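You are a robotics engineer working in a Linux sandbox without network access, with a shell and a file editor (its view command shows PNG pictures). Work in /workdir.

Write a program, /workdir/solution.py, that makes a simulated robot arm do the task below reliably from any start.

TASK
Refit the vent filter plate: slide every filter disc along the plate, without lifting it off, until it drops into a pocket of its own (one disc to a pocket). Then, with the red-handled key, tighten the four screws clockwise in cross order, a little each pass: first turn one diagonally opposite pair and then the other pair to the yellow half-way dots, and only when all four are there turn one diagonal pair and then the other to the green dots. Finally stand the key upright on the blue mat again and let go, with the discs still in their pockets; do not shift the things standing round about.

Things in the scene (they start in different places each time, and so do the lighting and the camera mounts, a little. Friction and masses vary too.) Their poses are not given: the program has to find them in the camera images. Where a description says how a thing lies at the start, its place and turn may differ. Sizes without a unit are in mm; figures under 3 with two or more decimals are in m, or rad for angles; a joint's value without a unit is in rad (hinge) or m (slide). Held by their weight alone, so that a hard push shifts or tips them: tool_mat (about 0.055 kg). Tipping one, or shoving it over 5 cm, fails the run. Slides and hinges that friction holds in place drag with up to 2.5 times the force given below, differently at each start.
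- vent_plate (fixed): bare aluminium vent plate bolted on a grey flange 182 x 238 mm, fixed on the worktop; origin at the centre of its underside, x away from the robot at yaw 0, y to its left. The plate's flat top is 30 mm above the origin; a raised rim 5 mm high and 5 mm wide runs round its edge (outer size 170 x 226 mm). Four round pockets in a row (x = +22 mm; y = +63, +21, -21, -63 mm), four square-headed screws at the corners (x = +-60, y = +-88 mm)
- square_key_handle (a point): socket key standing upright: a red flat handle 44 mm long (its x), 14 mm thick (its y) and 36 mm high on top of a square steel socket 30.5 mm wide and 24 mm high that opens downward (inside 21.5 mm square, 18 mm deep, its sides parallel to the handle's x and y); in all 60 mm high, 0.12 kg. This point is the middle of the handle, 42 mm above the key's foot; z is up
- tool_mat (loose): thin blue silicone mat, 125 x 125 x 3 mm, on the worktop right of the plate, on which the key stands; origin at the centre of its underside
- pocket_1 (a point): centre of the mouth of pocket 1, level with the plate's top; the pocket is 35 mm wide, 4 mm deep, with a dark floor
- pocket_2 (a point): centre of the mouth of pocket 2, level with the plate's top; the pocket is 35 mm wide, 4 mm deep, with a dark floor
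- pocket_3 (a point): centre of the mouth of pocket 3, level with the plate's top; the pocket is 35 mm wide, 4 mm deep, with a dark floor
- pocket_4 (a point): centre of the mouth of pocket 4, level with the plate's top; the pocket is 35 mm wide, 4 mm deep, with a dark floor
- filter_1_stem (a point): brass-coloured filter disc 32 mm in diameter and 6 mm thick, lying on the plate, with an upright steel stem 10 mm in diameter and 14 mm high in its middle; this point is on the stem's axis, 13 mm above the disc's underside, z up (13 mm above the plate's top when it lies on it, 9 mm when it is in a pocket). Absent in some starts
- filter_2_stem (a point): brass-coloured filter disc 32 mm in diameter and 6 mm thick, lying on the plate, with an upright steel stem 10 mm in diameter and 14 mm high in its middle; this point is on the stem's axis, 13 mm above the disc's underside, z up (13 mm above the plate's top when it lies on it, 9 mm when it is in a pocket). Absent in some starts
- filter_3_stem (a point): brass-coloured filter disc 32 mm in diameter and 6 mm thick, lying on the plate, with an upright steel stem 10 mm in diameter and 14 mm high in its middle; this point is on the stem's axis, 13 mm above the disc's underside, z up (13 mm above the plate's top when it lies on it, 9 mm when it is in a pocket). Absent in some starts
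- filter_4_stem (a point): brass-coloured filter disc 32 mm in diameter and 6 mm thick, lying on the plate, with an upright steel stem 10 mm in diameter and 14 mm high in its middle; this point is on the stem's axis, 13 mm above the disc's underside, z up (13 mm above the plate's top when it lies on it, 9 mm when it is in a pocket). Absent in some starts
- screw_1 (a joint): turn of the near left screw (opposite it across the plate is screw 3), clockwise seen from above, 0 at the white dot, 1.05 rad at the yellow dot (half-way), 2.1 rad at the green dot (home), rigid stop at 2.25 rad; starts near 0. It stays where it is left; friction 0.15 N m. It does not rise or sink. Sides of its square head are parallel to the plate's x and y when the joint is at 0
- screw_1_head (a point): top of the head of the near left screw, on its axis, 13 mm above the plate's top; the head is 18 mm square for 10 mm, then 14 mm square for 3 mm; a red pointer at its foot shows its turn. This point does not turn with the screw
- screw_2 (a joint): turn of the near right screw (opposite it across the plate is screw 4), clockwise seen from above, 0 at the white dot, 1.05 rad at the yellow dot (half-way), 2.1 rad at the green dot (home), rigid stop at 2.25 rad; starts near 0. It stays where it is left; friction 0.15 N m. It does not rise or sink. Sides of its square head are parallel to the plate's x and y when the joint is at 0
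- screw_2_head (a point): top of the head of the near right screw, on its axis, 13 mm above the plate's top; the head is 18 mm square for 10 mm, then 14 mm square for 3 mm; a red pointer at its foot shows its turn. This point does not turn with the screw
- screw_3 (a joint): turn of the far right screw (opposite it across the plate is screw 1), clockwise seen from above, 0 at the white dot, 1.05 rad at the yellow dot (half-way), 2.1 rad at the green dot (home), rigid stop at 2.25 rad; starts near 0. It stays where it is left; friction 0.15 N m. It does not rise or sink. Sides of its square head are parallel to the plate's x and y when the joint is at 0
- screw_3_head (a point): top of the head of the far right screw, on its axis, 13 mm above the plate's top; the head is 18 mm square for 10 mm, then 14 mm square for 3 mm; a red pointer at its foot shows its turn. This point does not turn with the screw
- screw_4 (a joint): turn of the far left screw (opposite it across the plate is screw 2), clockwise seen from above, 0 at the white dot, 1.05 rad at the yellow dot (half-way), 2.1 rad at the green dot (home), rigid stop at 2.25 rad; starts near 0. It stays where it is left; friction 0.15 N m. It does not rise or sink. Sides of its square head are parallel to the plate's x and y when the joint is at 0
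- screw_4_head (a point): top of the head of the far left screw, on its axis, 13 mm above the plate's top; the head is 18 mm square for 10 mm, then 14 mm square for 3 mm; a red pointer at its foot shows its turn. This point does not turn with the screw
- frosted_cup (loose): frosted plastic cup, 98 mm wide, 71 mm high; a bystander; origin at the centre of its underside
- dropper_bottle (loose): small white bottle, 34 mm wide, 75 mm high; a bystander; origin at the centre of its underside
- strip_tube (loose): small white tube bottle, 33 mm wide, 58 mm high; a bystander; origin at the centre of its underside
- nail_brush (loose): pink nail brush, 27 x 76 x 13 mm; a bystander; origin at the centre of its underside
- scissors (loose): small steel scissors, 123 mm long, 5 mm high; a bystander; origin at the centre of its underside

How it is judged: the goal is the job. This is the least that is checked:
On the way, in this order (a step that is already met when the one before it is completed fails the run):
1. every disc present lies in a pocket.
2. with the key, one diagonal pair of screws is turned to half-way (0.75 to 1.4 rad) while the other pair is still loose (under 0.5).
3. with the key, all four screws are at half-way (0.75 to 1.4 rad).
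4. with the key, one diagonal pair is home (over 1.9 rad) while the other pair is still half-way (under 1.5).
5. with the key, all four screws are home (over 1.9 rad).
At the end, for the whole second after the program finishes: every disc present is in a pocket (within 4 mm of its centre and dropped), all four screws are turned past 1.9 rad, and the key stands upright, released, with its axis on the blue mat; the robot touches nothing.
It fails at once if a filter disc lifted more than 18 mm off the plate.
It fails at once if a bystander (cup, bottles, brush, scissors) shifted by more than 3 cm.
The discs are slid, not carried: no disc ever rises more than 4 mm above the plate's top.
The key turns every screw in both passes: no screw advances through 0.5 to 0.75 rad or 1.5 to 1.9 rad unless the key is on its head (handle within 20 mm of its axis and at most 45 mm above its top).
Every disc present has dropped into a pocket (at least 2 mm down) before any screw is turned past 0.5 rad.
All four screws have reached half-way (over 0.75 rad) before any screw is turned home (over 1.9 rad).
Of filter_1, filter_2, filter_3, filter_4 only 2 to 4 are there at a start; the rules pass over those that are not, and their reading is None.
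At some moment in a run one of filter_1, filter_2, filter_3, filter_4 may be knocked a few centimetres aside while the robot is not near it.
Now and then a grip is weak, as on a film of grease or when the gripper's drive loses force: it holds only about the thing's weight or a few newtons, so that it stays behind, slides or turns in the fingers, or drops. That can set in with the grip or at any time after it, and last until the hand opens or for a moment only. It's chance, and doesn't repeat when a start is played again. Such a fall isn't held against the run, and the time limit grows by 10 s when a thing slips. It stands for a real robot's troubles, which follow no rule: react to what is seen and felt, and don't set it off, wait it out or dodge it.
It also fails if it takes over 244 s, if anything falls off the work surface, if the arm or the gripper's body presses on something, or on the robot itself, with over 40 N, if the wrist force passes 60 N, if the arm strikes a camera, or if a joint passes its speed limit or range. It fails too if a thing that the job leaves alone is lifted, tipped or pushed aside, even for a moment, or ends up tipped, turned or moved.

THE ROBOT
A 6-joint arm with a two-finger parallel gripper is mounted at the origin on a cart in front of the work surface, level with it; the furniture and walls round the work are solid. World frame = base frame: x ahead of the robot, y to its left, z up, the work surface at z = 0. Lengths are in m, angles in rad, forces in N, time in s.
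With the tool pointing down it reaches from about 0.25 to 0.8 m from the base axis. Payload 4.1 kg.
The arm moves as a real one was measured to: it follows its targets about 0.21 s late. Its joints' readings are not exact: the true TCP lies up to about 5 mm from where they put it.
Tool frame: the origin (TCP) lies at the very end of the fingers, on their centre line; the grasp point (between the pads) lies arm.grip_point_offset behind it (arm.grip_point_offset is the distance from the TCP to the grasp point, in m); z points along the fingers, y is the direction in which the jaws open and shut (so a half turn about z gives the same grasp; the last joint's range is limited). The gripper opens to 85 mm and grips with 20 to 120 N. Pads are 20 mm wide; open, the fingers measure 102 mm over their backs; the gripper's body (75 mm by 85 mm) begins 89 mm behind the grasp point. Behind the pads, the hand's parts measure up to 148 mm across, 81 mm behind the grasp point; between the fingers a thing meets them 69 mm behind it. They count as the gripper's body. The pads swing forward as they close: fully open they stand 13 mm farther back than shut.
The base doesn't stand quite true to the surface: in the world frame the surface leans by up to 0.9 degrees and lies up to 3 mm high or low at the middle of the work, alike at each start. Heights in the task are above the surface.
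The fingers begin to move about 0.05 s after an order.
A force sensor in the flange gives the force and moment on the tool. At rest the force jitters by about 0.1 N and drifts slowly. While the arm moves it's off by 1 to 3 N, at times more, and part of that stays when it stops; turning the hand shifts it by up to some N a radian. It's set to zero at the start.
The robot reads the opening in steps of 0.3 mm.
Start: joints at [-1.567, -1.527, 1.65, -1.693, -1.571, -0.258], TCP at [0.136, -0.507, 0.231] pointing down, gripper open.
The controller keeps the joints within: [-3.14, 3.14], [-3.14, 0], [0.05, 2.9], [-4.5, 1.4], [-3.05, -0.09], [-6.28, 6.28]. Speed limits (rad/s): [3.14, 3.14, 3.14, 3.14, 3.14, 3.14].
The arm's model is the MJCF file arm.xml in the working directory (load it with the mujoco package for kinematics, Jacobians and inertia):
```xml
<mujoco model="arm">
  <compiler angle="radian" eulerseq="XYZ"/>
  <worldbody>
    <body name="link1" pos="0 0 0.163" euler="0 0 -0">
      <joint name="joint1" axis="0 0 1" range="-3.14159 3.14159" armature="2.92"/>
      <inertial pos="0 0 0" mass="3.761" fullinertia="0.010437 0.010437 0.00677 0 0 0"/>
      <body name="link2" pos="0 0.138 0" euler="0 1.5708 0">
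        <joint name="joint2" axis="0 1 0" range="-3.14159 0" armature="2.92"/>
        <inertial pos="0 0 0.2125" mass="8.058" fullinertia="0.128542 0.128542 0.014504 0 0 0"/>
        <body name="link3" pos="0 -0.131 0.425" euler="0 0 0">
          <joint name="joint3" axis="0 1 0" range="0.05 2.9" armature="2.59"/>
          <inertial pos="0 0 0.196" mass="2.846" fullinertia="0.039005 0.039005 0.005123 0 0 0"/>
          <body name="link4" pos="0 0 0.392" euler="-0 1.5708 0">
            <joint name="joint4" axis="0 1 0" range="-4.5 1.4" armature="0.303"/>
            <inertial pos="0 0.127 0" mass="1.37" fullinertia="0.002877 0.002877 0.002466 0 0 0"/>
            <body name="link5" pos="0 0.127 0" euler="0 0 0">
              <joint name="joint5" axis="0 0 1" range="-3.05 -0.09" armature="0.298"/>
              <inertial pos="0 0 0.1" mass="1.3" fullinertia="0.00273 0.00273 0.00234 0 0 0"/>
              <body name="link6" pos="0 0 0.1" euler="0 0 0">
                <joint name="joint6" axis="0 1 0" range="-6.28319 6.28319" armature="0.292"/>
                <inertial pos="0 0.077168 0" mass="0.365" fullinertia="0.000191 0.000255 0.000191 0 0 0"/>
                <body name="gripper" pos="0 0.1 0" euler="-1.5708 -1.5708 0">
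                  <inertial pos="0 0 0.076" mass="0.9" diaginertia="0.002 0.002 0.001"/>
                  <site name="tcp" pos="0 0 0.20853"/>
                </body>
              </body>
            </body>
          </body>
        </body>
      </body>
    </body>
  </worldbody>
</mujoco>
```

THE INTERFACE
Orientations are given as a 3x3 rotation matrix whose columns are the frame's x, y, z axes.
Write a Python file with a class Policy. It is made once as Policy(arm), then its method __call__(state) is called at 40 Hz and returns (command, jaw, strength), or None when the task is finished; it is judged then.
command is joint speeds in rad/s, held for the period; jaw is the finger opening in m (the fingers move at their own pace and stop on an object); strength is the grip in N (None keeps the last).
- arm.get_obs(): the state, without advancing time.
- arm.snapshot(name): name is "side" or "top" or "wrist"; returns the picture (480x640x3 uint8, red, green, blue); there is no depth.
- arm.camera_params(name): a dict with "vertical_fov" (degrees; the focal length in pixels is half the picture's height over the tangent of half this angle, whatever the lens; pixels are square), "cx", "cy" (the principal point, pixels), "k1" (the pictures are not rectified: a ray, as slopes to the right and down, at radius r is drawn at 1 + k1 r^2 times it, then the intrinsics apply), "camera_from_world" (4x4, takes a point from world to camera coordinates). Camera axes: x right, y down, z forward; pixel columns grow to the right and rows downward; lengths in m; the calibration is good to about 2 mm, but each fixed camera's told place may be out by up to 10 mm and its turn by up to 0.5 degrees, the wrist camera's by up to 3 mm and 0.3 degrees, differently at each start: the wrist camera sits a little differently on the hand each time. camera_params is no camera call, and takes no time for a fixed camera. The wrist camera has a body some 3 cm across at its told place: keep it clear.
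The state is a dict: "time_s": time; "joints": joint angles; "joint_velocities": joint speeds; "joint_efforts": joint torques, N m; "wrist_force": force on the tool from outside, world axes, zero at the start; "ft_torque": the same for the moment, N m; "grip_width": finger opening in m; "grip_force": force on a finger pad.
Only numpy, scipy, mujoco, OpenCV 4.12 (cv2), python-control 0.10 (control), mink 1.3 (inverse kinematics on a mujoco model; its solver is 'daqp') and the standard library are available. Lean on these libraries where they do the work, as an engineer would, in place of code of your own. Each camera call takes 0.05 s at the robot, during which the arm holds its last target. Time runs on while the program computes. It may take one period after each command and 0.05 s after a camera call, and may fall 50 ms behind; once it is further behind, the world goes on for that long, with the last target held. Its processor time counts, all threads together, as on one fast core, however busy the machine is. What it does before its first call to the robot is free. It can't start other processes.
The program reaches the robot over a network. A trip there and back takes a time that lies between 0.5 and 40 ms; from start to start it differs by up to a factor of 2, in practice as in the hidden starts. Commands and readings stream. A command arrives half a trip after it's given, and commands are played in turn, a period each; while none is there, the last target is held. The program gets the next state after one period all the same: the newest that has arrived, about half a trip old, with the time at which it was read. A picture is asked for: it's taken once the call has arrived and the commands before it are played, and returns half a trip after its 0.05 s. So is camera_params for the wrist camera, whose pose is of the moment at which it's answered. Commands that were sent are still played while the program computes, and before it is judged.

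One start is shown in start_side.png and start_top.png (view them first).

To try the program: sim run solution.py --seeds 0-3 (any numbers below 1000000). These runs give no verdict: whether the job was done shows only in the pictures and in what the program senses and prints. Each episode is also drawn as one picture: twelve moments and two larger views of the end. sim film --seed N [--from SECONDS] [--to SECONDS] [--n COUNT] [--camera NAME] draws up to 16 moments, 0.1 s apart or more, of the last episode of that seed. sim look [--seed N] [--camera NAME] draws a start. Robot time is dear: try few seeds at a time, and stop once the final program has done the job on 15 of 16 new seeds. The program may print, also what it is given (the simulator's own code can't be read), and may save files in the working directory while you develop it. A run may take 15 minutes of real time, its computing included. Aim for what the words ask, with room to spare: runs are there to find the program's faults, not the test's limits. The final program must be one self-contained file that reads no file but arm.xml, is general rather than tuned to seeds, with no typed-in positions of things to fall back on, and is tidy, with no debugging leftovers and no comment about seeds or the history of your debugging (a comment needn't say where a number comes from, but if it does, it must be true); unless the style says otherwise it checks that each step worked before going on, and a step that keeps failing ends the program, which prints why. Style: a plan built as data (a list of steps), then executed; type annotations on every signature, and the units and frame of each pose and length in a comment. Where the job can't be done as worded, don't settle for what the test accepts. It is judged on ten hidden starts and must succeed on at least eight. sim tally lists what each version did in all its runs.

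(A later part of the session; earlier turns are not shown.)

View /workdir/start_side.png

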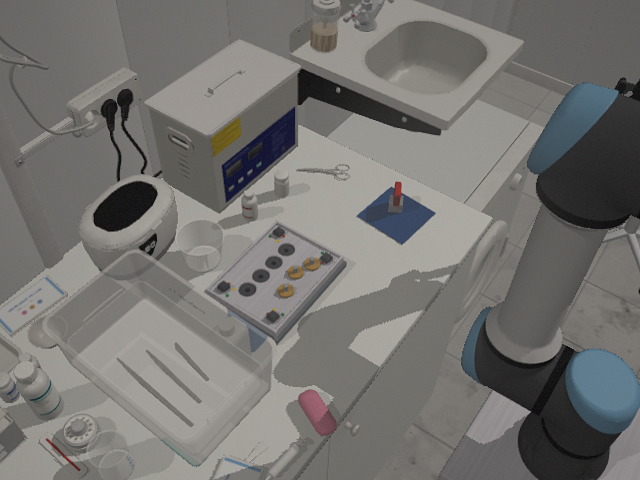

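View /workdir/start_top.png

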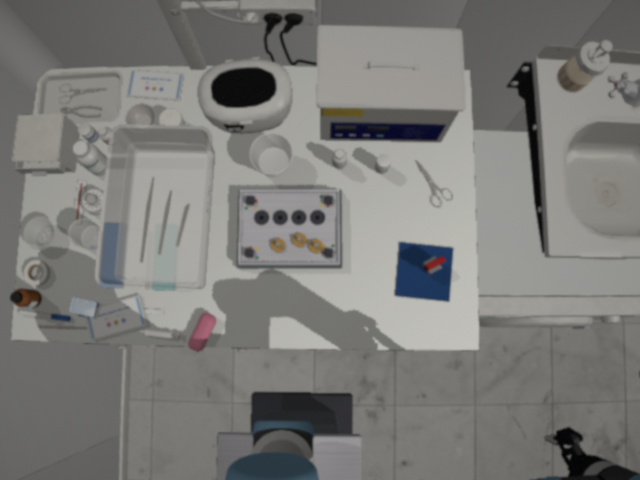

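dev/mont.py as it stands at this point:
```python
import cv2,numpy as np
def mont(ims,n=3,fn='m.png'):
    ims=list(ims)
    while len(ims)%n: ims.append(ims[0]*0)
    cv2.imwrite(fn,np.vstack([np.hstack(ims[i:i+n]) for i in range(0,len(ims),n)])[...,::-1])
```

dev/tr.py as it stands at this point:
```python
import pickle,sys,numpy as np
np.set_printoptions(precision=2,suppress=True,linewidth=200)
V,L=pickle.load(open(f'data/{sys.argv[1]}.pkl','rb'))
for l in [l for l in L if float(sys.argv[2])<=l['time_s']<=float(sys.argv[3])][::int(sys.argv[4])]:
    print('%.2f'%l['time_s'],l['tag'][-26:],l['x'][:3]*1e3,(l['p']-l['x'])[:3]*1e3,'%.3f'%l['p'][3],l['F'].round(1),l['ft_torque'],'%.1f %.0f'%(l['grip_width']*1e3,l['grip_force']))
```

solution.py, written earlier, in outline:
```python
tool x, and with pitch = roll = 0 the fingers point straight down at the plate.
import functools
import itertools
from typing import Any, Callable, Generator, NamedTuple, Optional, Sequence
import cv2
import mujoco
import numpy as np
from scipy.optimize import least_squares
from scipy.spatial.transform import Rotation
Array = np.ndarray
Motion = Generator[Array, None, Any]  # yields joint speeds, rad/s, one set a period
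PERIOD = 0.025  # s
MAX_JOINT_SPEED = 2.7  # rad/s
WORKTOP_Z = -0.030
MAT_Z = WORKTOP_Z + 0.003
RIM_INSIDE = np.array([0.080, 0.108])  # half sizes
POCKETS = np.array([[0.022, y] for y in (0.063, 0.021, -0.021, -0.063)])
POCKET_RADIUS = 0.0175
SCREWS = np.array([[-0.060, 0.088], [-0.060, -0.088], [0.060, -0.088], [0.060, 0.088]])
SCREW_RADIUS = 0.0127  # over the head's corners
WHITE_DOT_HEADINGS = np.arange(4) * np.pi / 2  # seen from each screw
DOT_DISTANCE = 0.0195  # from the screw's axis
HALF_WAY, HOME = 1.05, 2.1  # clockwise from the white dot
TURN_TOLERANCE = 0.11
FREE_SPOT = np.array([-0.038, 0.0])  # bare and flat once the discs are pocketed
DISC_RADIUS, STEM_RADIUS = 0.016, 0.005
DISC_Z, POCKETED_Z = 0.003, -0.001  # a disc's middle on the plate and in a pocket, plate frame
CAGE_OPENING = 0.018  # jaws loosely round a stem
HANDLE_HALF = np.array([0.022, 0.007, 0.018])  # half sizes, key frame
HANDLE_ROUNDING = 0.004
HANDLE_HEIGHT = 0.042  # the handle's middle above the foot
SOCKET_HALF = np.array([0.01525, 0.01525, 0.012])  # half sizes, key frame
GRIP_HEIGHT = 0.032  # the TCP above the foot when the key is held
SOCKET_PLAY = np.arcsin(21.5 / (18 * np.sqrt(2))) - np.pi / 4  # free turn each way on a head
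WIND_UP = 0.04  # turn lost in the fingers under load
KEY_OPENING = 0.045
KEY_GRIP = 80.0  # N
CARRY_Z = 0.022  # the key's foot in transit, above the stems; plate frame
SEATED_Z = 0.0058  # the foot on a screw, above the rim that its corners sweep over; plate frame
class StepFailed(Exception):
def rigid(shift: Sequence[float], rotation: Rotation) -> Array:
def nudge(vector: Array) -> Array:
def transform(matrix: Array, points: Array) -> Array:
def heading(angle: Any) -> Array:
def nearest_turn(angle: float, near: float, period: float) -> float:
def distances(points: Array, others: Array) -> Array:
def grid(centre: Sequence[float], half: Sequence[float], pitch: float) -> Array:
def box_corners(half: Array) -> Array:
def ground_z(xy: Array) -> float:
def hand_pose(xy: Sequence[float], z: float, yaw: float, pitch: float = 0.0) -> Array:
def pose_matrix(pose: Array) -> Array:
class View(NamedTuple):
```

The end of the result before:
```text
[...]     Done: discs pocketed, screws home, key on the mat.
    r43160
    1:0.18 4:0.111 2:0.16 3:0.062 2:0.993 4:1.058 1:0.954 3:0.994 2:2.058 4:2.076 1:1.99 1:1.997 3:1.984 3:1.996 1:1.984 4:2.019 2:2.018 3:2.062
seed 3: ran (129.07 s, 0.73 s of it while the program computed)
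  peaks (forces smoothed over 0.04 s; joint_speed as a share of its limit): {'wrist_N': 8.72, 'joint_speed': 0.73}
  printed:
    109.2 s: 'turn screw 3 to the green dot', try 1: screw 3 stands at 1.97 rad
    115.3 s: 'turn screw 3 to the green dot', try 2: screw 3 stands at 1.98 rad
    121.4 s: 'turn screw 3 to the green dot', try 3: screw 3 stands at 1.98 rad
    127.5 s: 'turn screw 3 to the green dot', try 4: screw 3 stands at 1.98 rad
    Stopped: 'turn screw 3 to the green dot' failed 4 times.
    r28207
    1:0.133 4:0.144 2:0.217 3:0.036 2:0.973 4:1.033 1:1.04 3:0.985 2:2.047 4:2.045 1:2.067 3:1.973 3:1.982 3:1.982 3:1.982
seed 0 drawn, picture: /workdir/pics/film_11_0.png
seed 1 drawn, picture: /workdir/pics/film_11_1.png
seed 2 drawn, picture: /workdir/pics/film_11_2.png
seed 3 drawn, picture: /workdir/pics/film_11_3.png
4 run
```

```bash
cd /workdir; cat > dev/a3.py <<'E'
import sys,pickle;sys.path.insert(0,'.')
from solution import *
from mont import mont
np.set_printoptions(precision=3,suppress=True,linewidth=170)
V,L=pickle.load(open('data/r43160.pkl','rb'));ims=[]
def rd(view,screw,z,off):
    offsets = grid((0, 0), (0.018, 0.018), 0.00025);radii = np.linalg.norm(offsets, axis=-1)
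    mask = colour_mask(view.rectify(SCREWS[screw]+off + offsets, z), "red") * ((radii > 0.011) & (radii < 0.017))
    if mask.sum()<60:return np.nan
    x,y=offsets[mask>0].mean(0);return nearest_turn(WHITE_DOT_HEADINGS[screw] - np.arctan2(y, x), HALF_WAY, 2 * np.pi)
for k in range(4):
  c=[]
  for v in V:
    if v['t']<88:continue
    w=View(*v['v']);P,U=match_dots(w,6)
    if not len(P):continue
    off=np.mean([w.on_level(u,0)-p[:2] for p,u in zip(P,U)],0)
    r=np.array([rd(w,k,z,o) for o in(0,off) for z in(0,.001,.002,.003)])
    if r[0]>1.5:print(k+1,round(v['t']),v['f'][:8],r,off*1e3,w.position()[:2]-SCREWS[k]);c.append(w.rectify(grid(SCREWS[k],(.025,.025),.00016),0))
  ims+=(c[:2]+c[-3:]+c*5)[:5]
mont(ims,5)
E
python dev/a3.py; python dev/tr.py r36890 45.8 47.4 2;python dev/tr.py r36890 86.5 90 5; grep -E "rows|fit_h|lower" data/r36890.txt
```

View /workdir/m.png

```text
1 108 inspect_ [2.002 1.996 1.99  1.982 1.98  1.972 1.965 1.959] [-0.298  0.032] [0.031 0.019]
1 109 seat [1.504 1.5   1.496 1.492 1.43  1.424 1.417 1.415] [-0.612  0.335] [0.023 0.077]
1 114 inspect_ [2.012 2.005 1.997 1.991 1.988 1.982 1.974 1.967] [-0.306  0.04 ] [0.031 0.019]
1 138 look_at_ [2.026 1.995 1.964 1.934 2.03  1.997 1.967 1.936] [ 0.022 -0.042] [ 0.095 -0.078]
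1 139 look_at_ [2.033 2.008 1.984 1.958 2.02  1.995 1.969 1.943] [-0.164  0.063] [ 0.095 -0.028]
1 140 look_at_ [2.016 1.978 1.945 1.91  2.038 2.    1.966 1.931] [ 0.202 -0.241] [ 0.095 -0.127]
2 90 inspect_ [2.036 2.047 2.058 2.068 2.001 2.01  2.02  2.03 ] [-0.412 -0.304] [-0.031 -0.019]
2 94 seat [2.142 2.055 1.968 1.88  2.159 2.081 2.    1.918] [-0.836  0.784] [0.072 0.24 ]
2 116 seat [2.014 2.009 2.004 1.998 2.036 2.03  2.024 2.019] [0.406 0.1  ] [ 0.172 -0.061]
2 123 inspect_ [2.013 2.007 2.001 1.994 2.018 2.012 2.006 1.999] [-0.412  0.254] [ 0.089 -0.019]
2 124 seat [2.013 2.022 2.03  2.038 1.999 2.009 2.019 2.027] [ 0.008 -0.176] [ 0.098 -0.077]
2 129 inspect_ [2.013 2.007 2.002 1.994 2.017 2.012 2.006 1.998] [-0.409  0.249] [ 0.089 -0.019]
2 134 locate_k [1.972 2.013 2.051 2.091 1.97  2.011 2.053 2.092] [ 0.634 -0.305] [-0.012 -0.178]
2 136 locate_k [1.976 2.014 2.054 2.092 1.972 2.012 2.051 2.09 ] [ 0.286 -0.176] [-0.    -0.149]
2 138 look_at_ [2.064 2.03  1.997 1.963 2.061 2.028 1.994 1.961] [ 0.022 -0.042] [0.095 0.098]
2 139 look_at_ [2.081 2.035 1.989 1.942 2.077 2.033 1.986 1.94 ] [-0.164  0.063] [0.095 0.148]
2 140 look_at_ [2.06  2.037 2.018 1.995 2.051 2.027 2.008 1.985] [ 0.202 -0.241] [0.095 0.049]
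3 123 inspect_ [1.998 1.993 1.984 1.98  2.037 2.031 2.026 2.019] [-0.412  0.254] [-0.031 -0.019]
3 129 inspect_ [2.01  2.003 1.996 1.989 2.045 2.042 2.033 2.028] [-0.409  0.249] [-0.031 -0.019]
3 138 look_at_ [2.073 2.056 2.039 2.021 2.07  2.051 2.034 2.017] [ 0.022 -0.042] [-0.025  0.098]
3 139 look_at_ [2.059 2.036 2.013 1.989 2.075 2.051 2.027 2.004] [-0.164  0.063] [-0.025  0.148]
3 140 look_at_ [2.083 2.072 2.062 2.049 2.062 2.049 2.036 2.027] [ 0.202 -0.241] [-0.025  0.049]
4 100 inspect_ [2.055 2.065 2.076 2.086 2.013 2.023 2.034 2.044] [-0.273  0.742] [0.031 0.019]
4 101 seat [2.038 2.029 2.022 2.014 2.062 2.053 2.044 2.036] [-0.831  0.086] [-0.175  0.059]
4 108 inspect_ [2.036 2.03  2.023 2.016 2.044 2.037 2.03  2.024] [-0.298  0.032] [-0.089  0.019]
4 109 seat [2.026 2.034 2.043 2.049 2.025 2.033 2.041 2.048] [-0.612  0.335] [-0.097  0.077]
4 114 inspect_ [2.037 2.029 2.023 2.015 2.044 2.037 2.03  2.024] [-0.306  0.04 ] [-0.089  0.019]
4 138 look_at_ [2.061 2.039 2.019 1.996 2.063 2.042 2.021 2.001] [ 0.022 -0.042] [-0.025 -0.078]
4 139 look_at_ [2.036 2.029 2.019 2.009 2.04  2.03  2.02  2.012] [-0.164  0.063] [-0.025 -0.028]
4 140 look_at_ [2.069 2.036 2.002 1.968 2.078 2.046 2.011 1.98 ] [ 0.202 -0.241] [-0.025 -0.127]
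45.80 take_key/grip/move [ -40.18 -262.59    8.28] [ 0.03 -0.02 10.09] -0.956 [-0.6 -0.4  0.5] [-0.02  0.03 -0.  ] 45.1 0
45.85 take_key/grip/move [ -40.18 -262.59    7.51] [ 0.01 -0.01  8.2 ] -0.956 [-0.3  0.1  0.2] [0.   0.01 0.01] 45.1 0
45.90 take_key/grip/move [ -40.18 -262.59    7.25] [ 0.05 -0.03  6.23] -0.956 [-0.4 -0.1  0.1] [-0.02  0.01  0.01] 45.1 0
45.95 take_key/grip/move [ -40.18 -262.59    7.25] [-0.01  0.    4.32] -0.956 [-0.6 -0.1 -0.3] [-0.01  0.03  0.01] 45.1 0
46.00 take_key/grip/move [ -40.18 -262.59    7.25] [-0.03  0.02  2.88] -0.956 [-0.7 -0.  -0.2] [-0.    0.04  0.  ] 45.1 0
46.05 take_key/grip/move [ -40.18 -262.59    7.25] [-0.04  0.02  1.87] -0.956 [-0.6 -0.2 -0.1] [-0.01  0.02  0.  ] 45.1 0
46.10 take_key/grip/move [ -40.18 -262.59    7.25] [-0.03  0.02  1.19] -0.956 [-1.  -0.2  0.4] [-0.01  0.02  0.  ] 45.1 0
46.15 take_key/grip/settle [ -40.18 -262.59    7.25] [-0.02  0.02  0.76] -0.956 [-0.7  0.1  0.4] [-0.01  0.02 -0.  ] 45.1 0
46.20 take_key/grip/settle [ -40.18 -262.59    7.25] [-0.02  0.01  0.48] -0.956 [-0.6 -0.2  0.3] [-0.02  0.03 -0.  ] 45.1 0
46.25 take_key/grip/set_jaw/hold [ -40.18 -262.59    7.25] [-0.01  0.01  0.3 ] -0.956 [-0.7  0.1  0.3] [-0.02  0.03  0.  ] 45.1 0
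46.30 take_key/grip/set_jaw/hold [ -40.18 -262.59    7.25] [-0.    0.01  0.19] -0.956 [-0.7 -0.   0.2] [-0.01  0.03 -0.  ] 45.1 0
46.35 take_key/grip/set_jaw/hold [ -40.18 -262.59    7.25] [0.   0.   0.12] -0.956 [-0.8 -0.2  0.2] [-0.02  0.03  0.01] 39.0 0
46.40 take_key/grip/set_jaw/hold [ -40.18 -262.59    7.25] [-0.    0.    0.07] -0.956 [-0.7  0.1  0.3] [-0.01  0.03  0.  ] 31.5 0
46.45 take_key/grip/set_jaw/hold [ -40.18 -262.59    7.25] [0.   0.   0.05] -0.956 [-0.8 -0.1  0.4] [-0.02  0.03  0.  ] 24.1 0
46.50 take_key/grip/set_jaw/hold [ -40.18 -262.59    7.25] [0.   0.   0.03] -0.956 [-1.  -0.3  0.1] [-0.03  0.03  0.01] 16.6 0
46.55 take_key/grip/set_jaw/hold [ -40.18 -262.59    7.25] [ 0.19 -0.12  0.28] -0.956 [-2.4  1.4 11.4] [0.52 0.55 0.01] 10.2 68
46.60 take_key/grip/set_jaw/hold [ -40.18 -262.59    7.25] [ 0.29 -0.18  0.42] -0.956 [-0.6 -0.2  5.4] [0.03 0.07 0.01] 9.2 82
46.65 take_key/grip/set_jaw/hold [ -40.18 -262.59    7.25] [ 0.29 -0.18  0.41] -0.956 [-0.7 -0.   5.5] [0.05 0.07 0.01] 9.2 82
46.70 take_key/holding [ -40.18 -262.59    7.64] [ 0.29 -0.19  0.03] -0.956 [-0.6  0.2  5.2] [ 0.01  0.04 -0.  ] 9.2 82
46.81 stand_key/put_aside/settle [ -40.18 -262.59    7.64] [ 0.05 -0.03 -0.27] -0.956 [-0.3 -0.2  0.5] [-0.08 -0.03 -0.01] 13.6 11
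46.86 nd_key/put_aside/rise/move [ -40.18 -262.59    9.16] [ 0.02 -0.02 -1.8 ] -0.956 [-0.1 -0.   0.1] [-0.06 -0.03 -0.01] 13.6 6
46.91 nd_key/put_aside/rise/move [ -40.18 -262.59   13.41] [-0.01  0.01 -6.01] -0.956 [-0.4  0.1 -0.2] [-0.04 -0.02 -0.  ] 13.6 6
46.96 nd_key/put_aside/rise/move [ -40.18 -262.59   19.59] [ -0.07   0.05 -11.88] -0.956 [-0.5  0.2 -0.6] [-0.01 -0.03  0.01] 13.6 6
47.01 nd_key/put_aside/rise/move [ -40.18 -262.59   26.48] [ -0.13   0.08 -17.67] -0.956 [-0.7  0.1 -1.3] [ 0.01 -0.02 -0.  ] 13.6 6
47.06 nd_key/put_aside/rise/move [ -40.18 -262.59   32.77] [ -0.17   0.1  -21.62] -0.956 [-0.9  0.1 -1.4] [ 0.01 -0.01  0.  ] 13.6 5
47.11 nd_key/put_aside/rise/move [ -40.18 -262.59   37.22] [ -0.15   0.05 -22.43] -0.956 [-1.1 -0.2 -0.9] [-0.01  0.03  0.01] 13.6 5
47.16 nd_key/put_aside/rise/move [ -40.18 -262.59   38.99] [ -0.08   0.01 -19.59] -0.956 [-0.6 -0.2 -0.4] [-0.02  0.05  0.01] 13.6 5
47.21 nd_key/put_aside/rise/move [ -40.18 -262.59   39.  ] [  0.03  -0.05 -14.67] -0.956 [-0.7  0.1 -1.3] [-0.02  0.08  0.02] 13.6 6
47.26 nd_key/put_aside/rise/move [ -40.18 -262.59   39.  ] [  0.14  -0.11 -10.2 ] -0.956 [-0.7  0.2 -0.1] [-0.02  0.06  0.01] 13.6 6
47.31 nd_key/put_aside/rise/move [ -40.18 -262.59   39.  ] [ 0.18 -0.13 -6.77] -0.956 [-0.4  0.2 -0. ] [-0.03  0.08  0.  ] 13.2 6
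47.36 nd_key/put_aside/rise/move [ -40.18 -262.59   39.  ] [ 0.18 -0.12 -4.38] -0.956 [-0.5  0.1  0.2] [-0.02  0.03  0.01] 5.4 0
86.50 tighten/holding [ 60.   -88.    40.12] [-0.09  0.03  0.17] -0.092 [-4.  -2.3 -0.8] [-0.06  0.16  0.03] 9.5 81
86.62 tighten/holding [ 60.   -88.    40.12] [-0.08  0.02 -0.03] -0.093 [-4.2 -2.3 -0.9] [-0.07  0.17  0.03] 9.5 81
86.75 tighten/holding [ 60.   -88.    40.12] [-0.08  0.02 -0.09] -0.093 [-4.3 -2.5 -0.9] [-0.07  0.16  0.03] 9.5 81
86.88 tighten/holding [ 60.   -88.    40.12] [-0.08  0.02 -0.11] -0.097 [-4.5 -2.3 -0.7] [-0.05  0.18  0.04] 9.5 81
87.00 tighten/holding [ 60.   -88.    40.12] [-0.08  0.02 -0.12] -0.113 [-4.5 -2.6 -0.6] [-0.07  0.17  0.04] 9.5 81
87.12 tighten/holding [ 60.   -88.    40.12] [-0.08  0.02 -0.12] -0.145 [-4.2 -2.2 -0.6] [-0.06  0.15  0.03] 9.5 81
87.25 tighten/holding [ 60.   -88.    40.12] [-0.08  0.02 -0.12] -0.193 [-4.2 -1.9 -0.6] [-0.05  0.15  0.03] 9.5 81
87.38 tighten/holding [ 60.   -88.    40.12] [-0.08  0.02 -0.12] -0.256 [-4.2 -2.  -1.2] [-0.07  0.15  0.03] 9.5 81
87.50 tighten/holding [ 60.   -88.    40.12] [ 0.03  0.04 -0.06] -0.333 [-2.4 -1.6 -0.4] [-0.05 -0.34  0.02] 9.5 81
87.62 tighten/holding [ 60.   -88.    40.12] [ 0.13  0.04 -0.  ] -0.421 [-1.7 -1.3 -0.9] [-0.16 -0.44  0.24] 9.5 81
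87.75 tighten/holding [ 60.   -88.    40.12] [ 0.12  0.01 -0.  ] -0.517 [-1.7 -1.2 -1.1] [-0.22 -0.36  0.36] 9.5 81
87.88 tighten/holding [ 60.   -88.    40.12] [ 0.1  -0.04  0.  ] -0.620 [-0.9 -1.5 -1.2] [-0.35 -0.28  0.35] 9.5 81
88.00 tighten/holding [ 60.   -88.    40.12] [ 0.08 -0.07 -0.01] -0.725 [-1.1 -1.8 -0.3] [-0.38 -0.23  0.35] 9.5 81
88.12 tighten/holding [ 60.   -88.    40.12] [ 0.06 -0.1  -0.01] -0.829 [-0.7 -1.1 -1.1] [-0.4  -0.12  0.35] 9.5 81
88.25 tighten/holding [ 60.01 -88.    40.12] [ 0.02 -0.14 -0.01] -0.929 [ 0.3 -1.8  0. ] [-0.45 -0.01  0.35] 9.5 81
88.38 tighten/holding [ 60.01 -88.    40.12] [-0.   -0.16 -0.01] -1.023 [-0.3 -1.3 -0.2] [-0.47  0.09  0.35] 9.5 81
88.50 tighten/holding [ 60.01 -88.    40.12] [-0.03 -0.18 -0.02] -1.106 [-0.5 -0.9  0.4] [-0.48  0.2   0.34] 9.5 81
88.62 tighten/holding [ 60.01 -88.    40.12] [-0.06 -0.2  -0.02] -1.177 [-0.  -1.7  0.2] [-0.48  0.28  0.34] 9.5 81
88.75 tighten/holding [ 60.02 -88.    40.12] [-0.08 -0.2  -0.02] -1.234 [-0.  -1.5  0.3] [-0.49  0.34  0.34] 9.5 81
88.88 tighten/holding [ 60.02 -88.    40.12] [-0.1  -0.2  -0.02] -1.274 [-0.1 -1.7  0.6] [-0.48  0.4   0.34] 9.5 81
89.00 tighten/holding [ 60.02 -87.99  40.12] [-0.1  -0.21 -0.02] -1.296 [-0.1 -1.5  0.9] [-0.48  0.43  0.34] 9.5 81
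89.12 tighten/holding [ 60.02 -87.99  40.12] [-0.1  -0.21 -0.02] -1.306 [-0.1 -1.7  0.4] [-0.48  0.44  0.34] 9.5 81
89.25 tighten/holding [ 60.02 -87.99  40.12] [-0.11 -0.21 -0.02] -1.309 [ 0.  -1.7  0.7] [-0.47  0.46  0.33] 9.5 81
89.38 tighten/holding [ 60.02 -87.99  40.12] [-0.1  -0.22 -0.02] -1.304 [-0.1 -1.4  0.6] [-0.46  0.41  0.23] 9.5 81
89.50 tighten/holding [ 60.02 -87.99  40.12] [-0.1  -0.19 -0.06] -1.254 [-0.  -0.9 -0.4] [-0.48  0.23  0.11] 9.5 81
89.62 tighten/holding [ 60.02 -87.99  40.12] [-0.08 -0.17 -0.09] -1.185 [ 0.8 -1.  -0.8] [-0.4   0.12  0.03] 9.5 81
89.75 tighten/holding [ 60.02 -87.99  41.61] [-0.07 -0.12 -1.59] -1.148 [ 0.5 -0.2 -1.3] [-0.26  0.02  0.  ] 9.5 81
89.88 tighten/holding [ 60.02 -87.99  52.72] [ -0.14  -0.06 -12.09] -1.135 [ 0.7 -0.6 -1.6] [-0.23 -0.06  0.01] 9.5 81
90.00 tighten/holding [ 60.02 -87.99  56.32] [ -0.14  -0.04 -10.28] -1.130 [ 0.2  0.5 -1.2] [-0.01 -0.01  0.  ] 9.5 81
14.5 lower (-0.006, 0.006, 3.0) -0.002133895138198421
42.3 fit_handle (1, array([ -39.91, -262.47,   15.4 ]), array([-0.59,  0.81,  0.  ]), array([-0.,  0.,  1.]), 0.62)
43.7 fit_handle (1, array([ -40.18, -262.59,   17.25]), array([-0.58,  0.82,  0.  ]), array([-0.,  0.,  1.]), 0.53)
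43.7 fit_handle (2, array([ -40.02, -262.5 ,   17.58]), array([-0.58,  0.82,  0.  ]), array([0., 0., 1.]), 0.64)
46.7 rows [255. 394.]
49.6 fit_handle (1, array([ -40.18, -262.53,   14.95]), array([-0.58,  0.82,  0.  ]), array([0., 0., 1.]), 0.22)
50.7 fit_handle (1, array([ -40.24, -262.64,   16.91]), array([ 0.58, -0.81, -0.  ]), array([ 0., -0.,  1.]), 0.54)
50.7 fit_handle (2, array([ -40.19, -262.64,   15.9 ]), array([-0.58,  0.82,  0.  ]), array([-0.,  0.,  1.]), 0.45)
53.7 rows [255. 395.]
57.2 lower (0.029, 0.006, 2.5) 0.03431814117933149
59.1 rows [255. 395.]
60.6 lower (0.04011814117933149, 0.015, 5.0) None
65.2 rows [255.   394.34]
68.6 rows [255. 394.]
70.1 lower (0.04011814117933149, 0.015, 5.0) None
74.9 rows [255. 394.]
76.4 rows [255. 394.]
78.0 lower (0.04011814117933149, 0.015, 5.0) None
82.7 rows [255. 395.]
85.0 rows [255.   394.47]
86.5 lower (0.04011814117933149, 0.015, 5.0) None
91.2 rows [255. 394.]
92.3 rows [255. 395.]
93.9 lower (0.04011814117933149, 0.015, 5.0) None
97.3 rows [255. 394.]
98.5 rows [255. 395.]
100.0 lower (0.04011814117933149, 0.015, 5.0) None
103.5 rows [255. 394.]
104.6 rows [255. 395.]
106.2 lower (0.04011814117933149, 0.015, 5.0) None
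109.6 rows [255. 394.]
```

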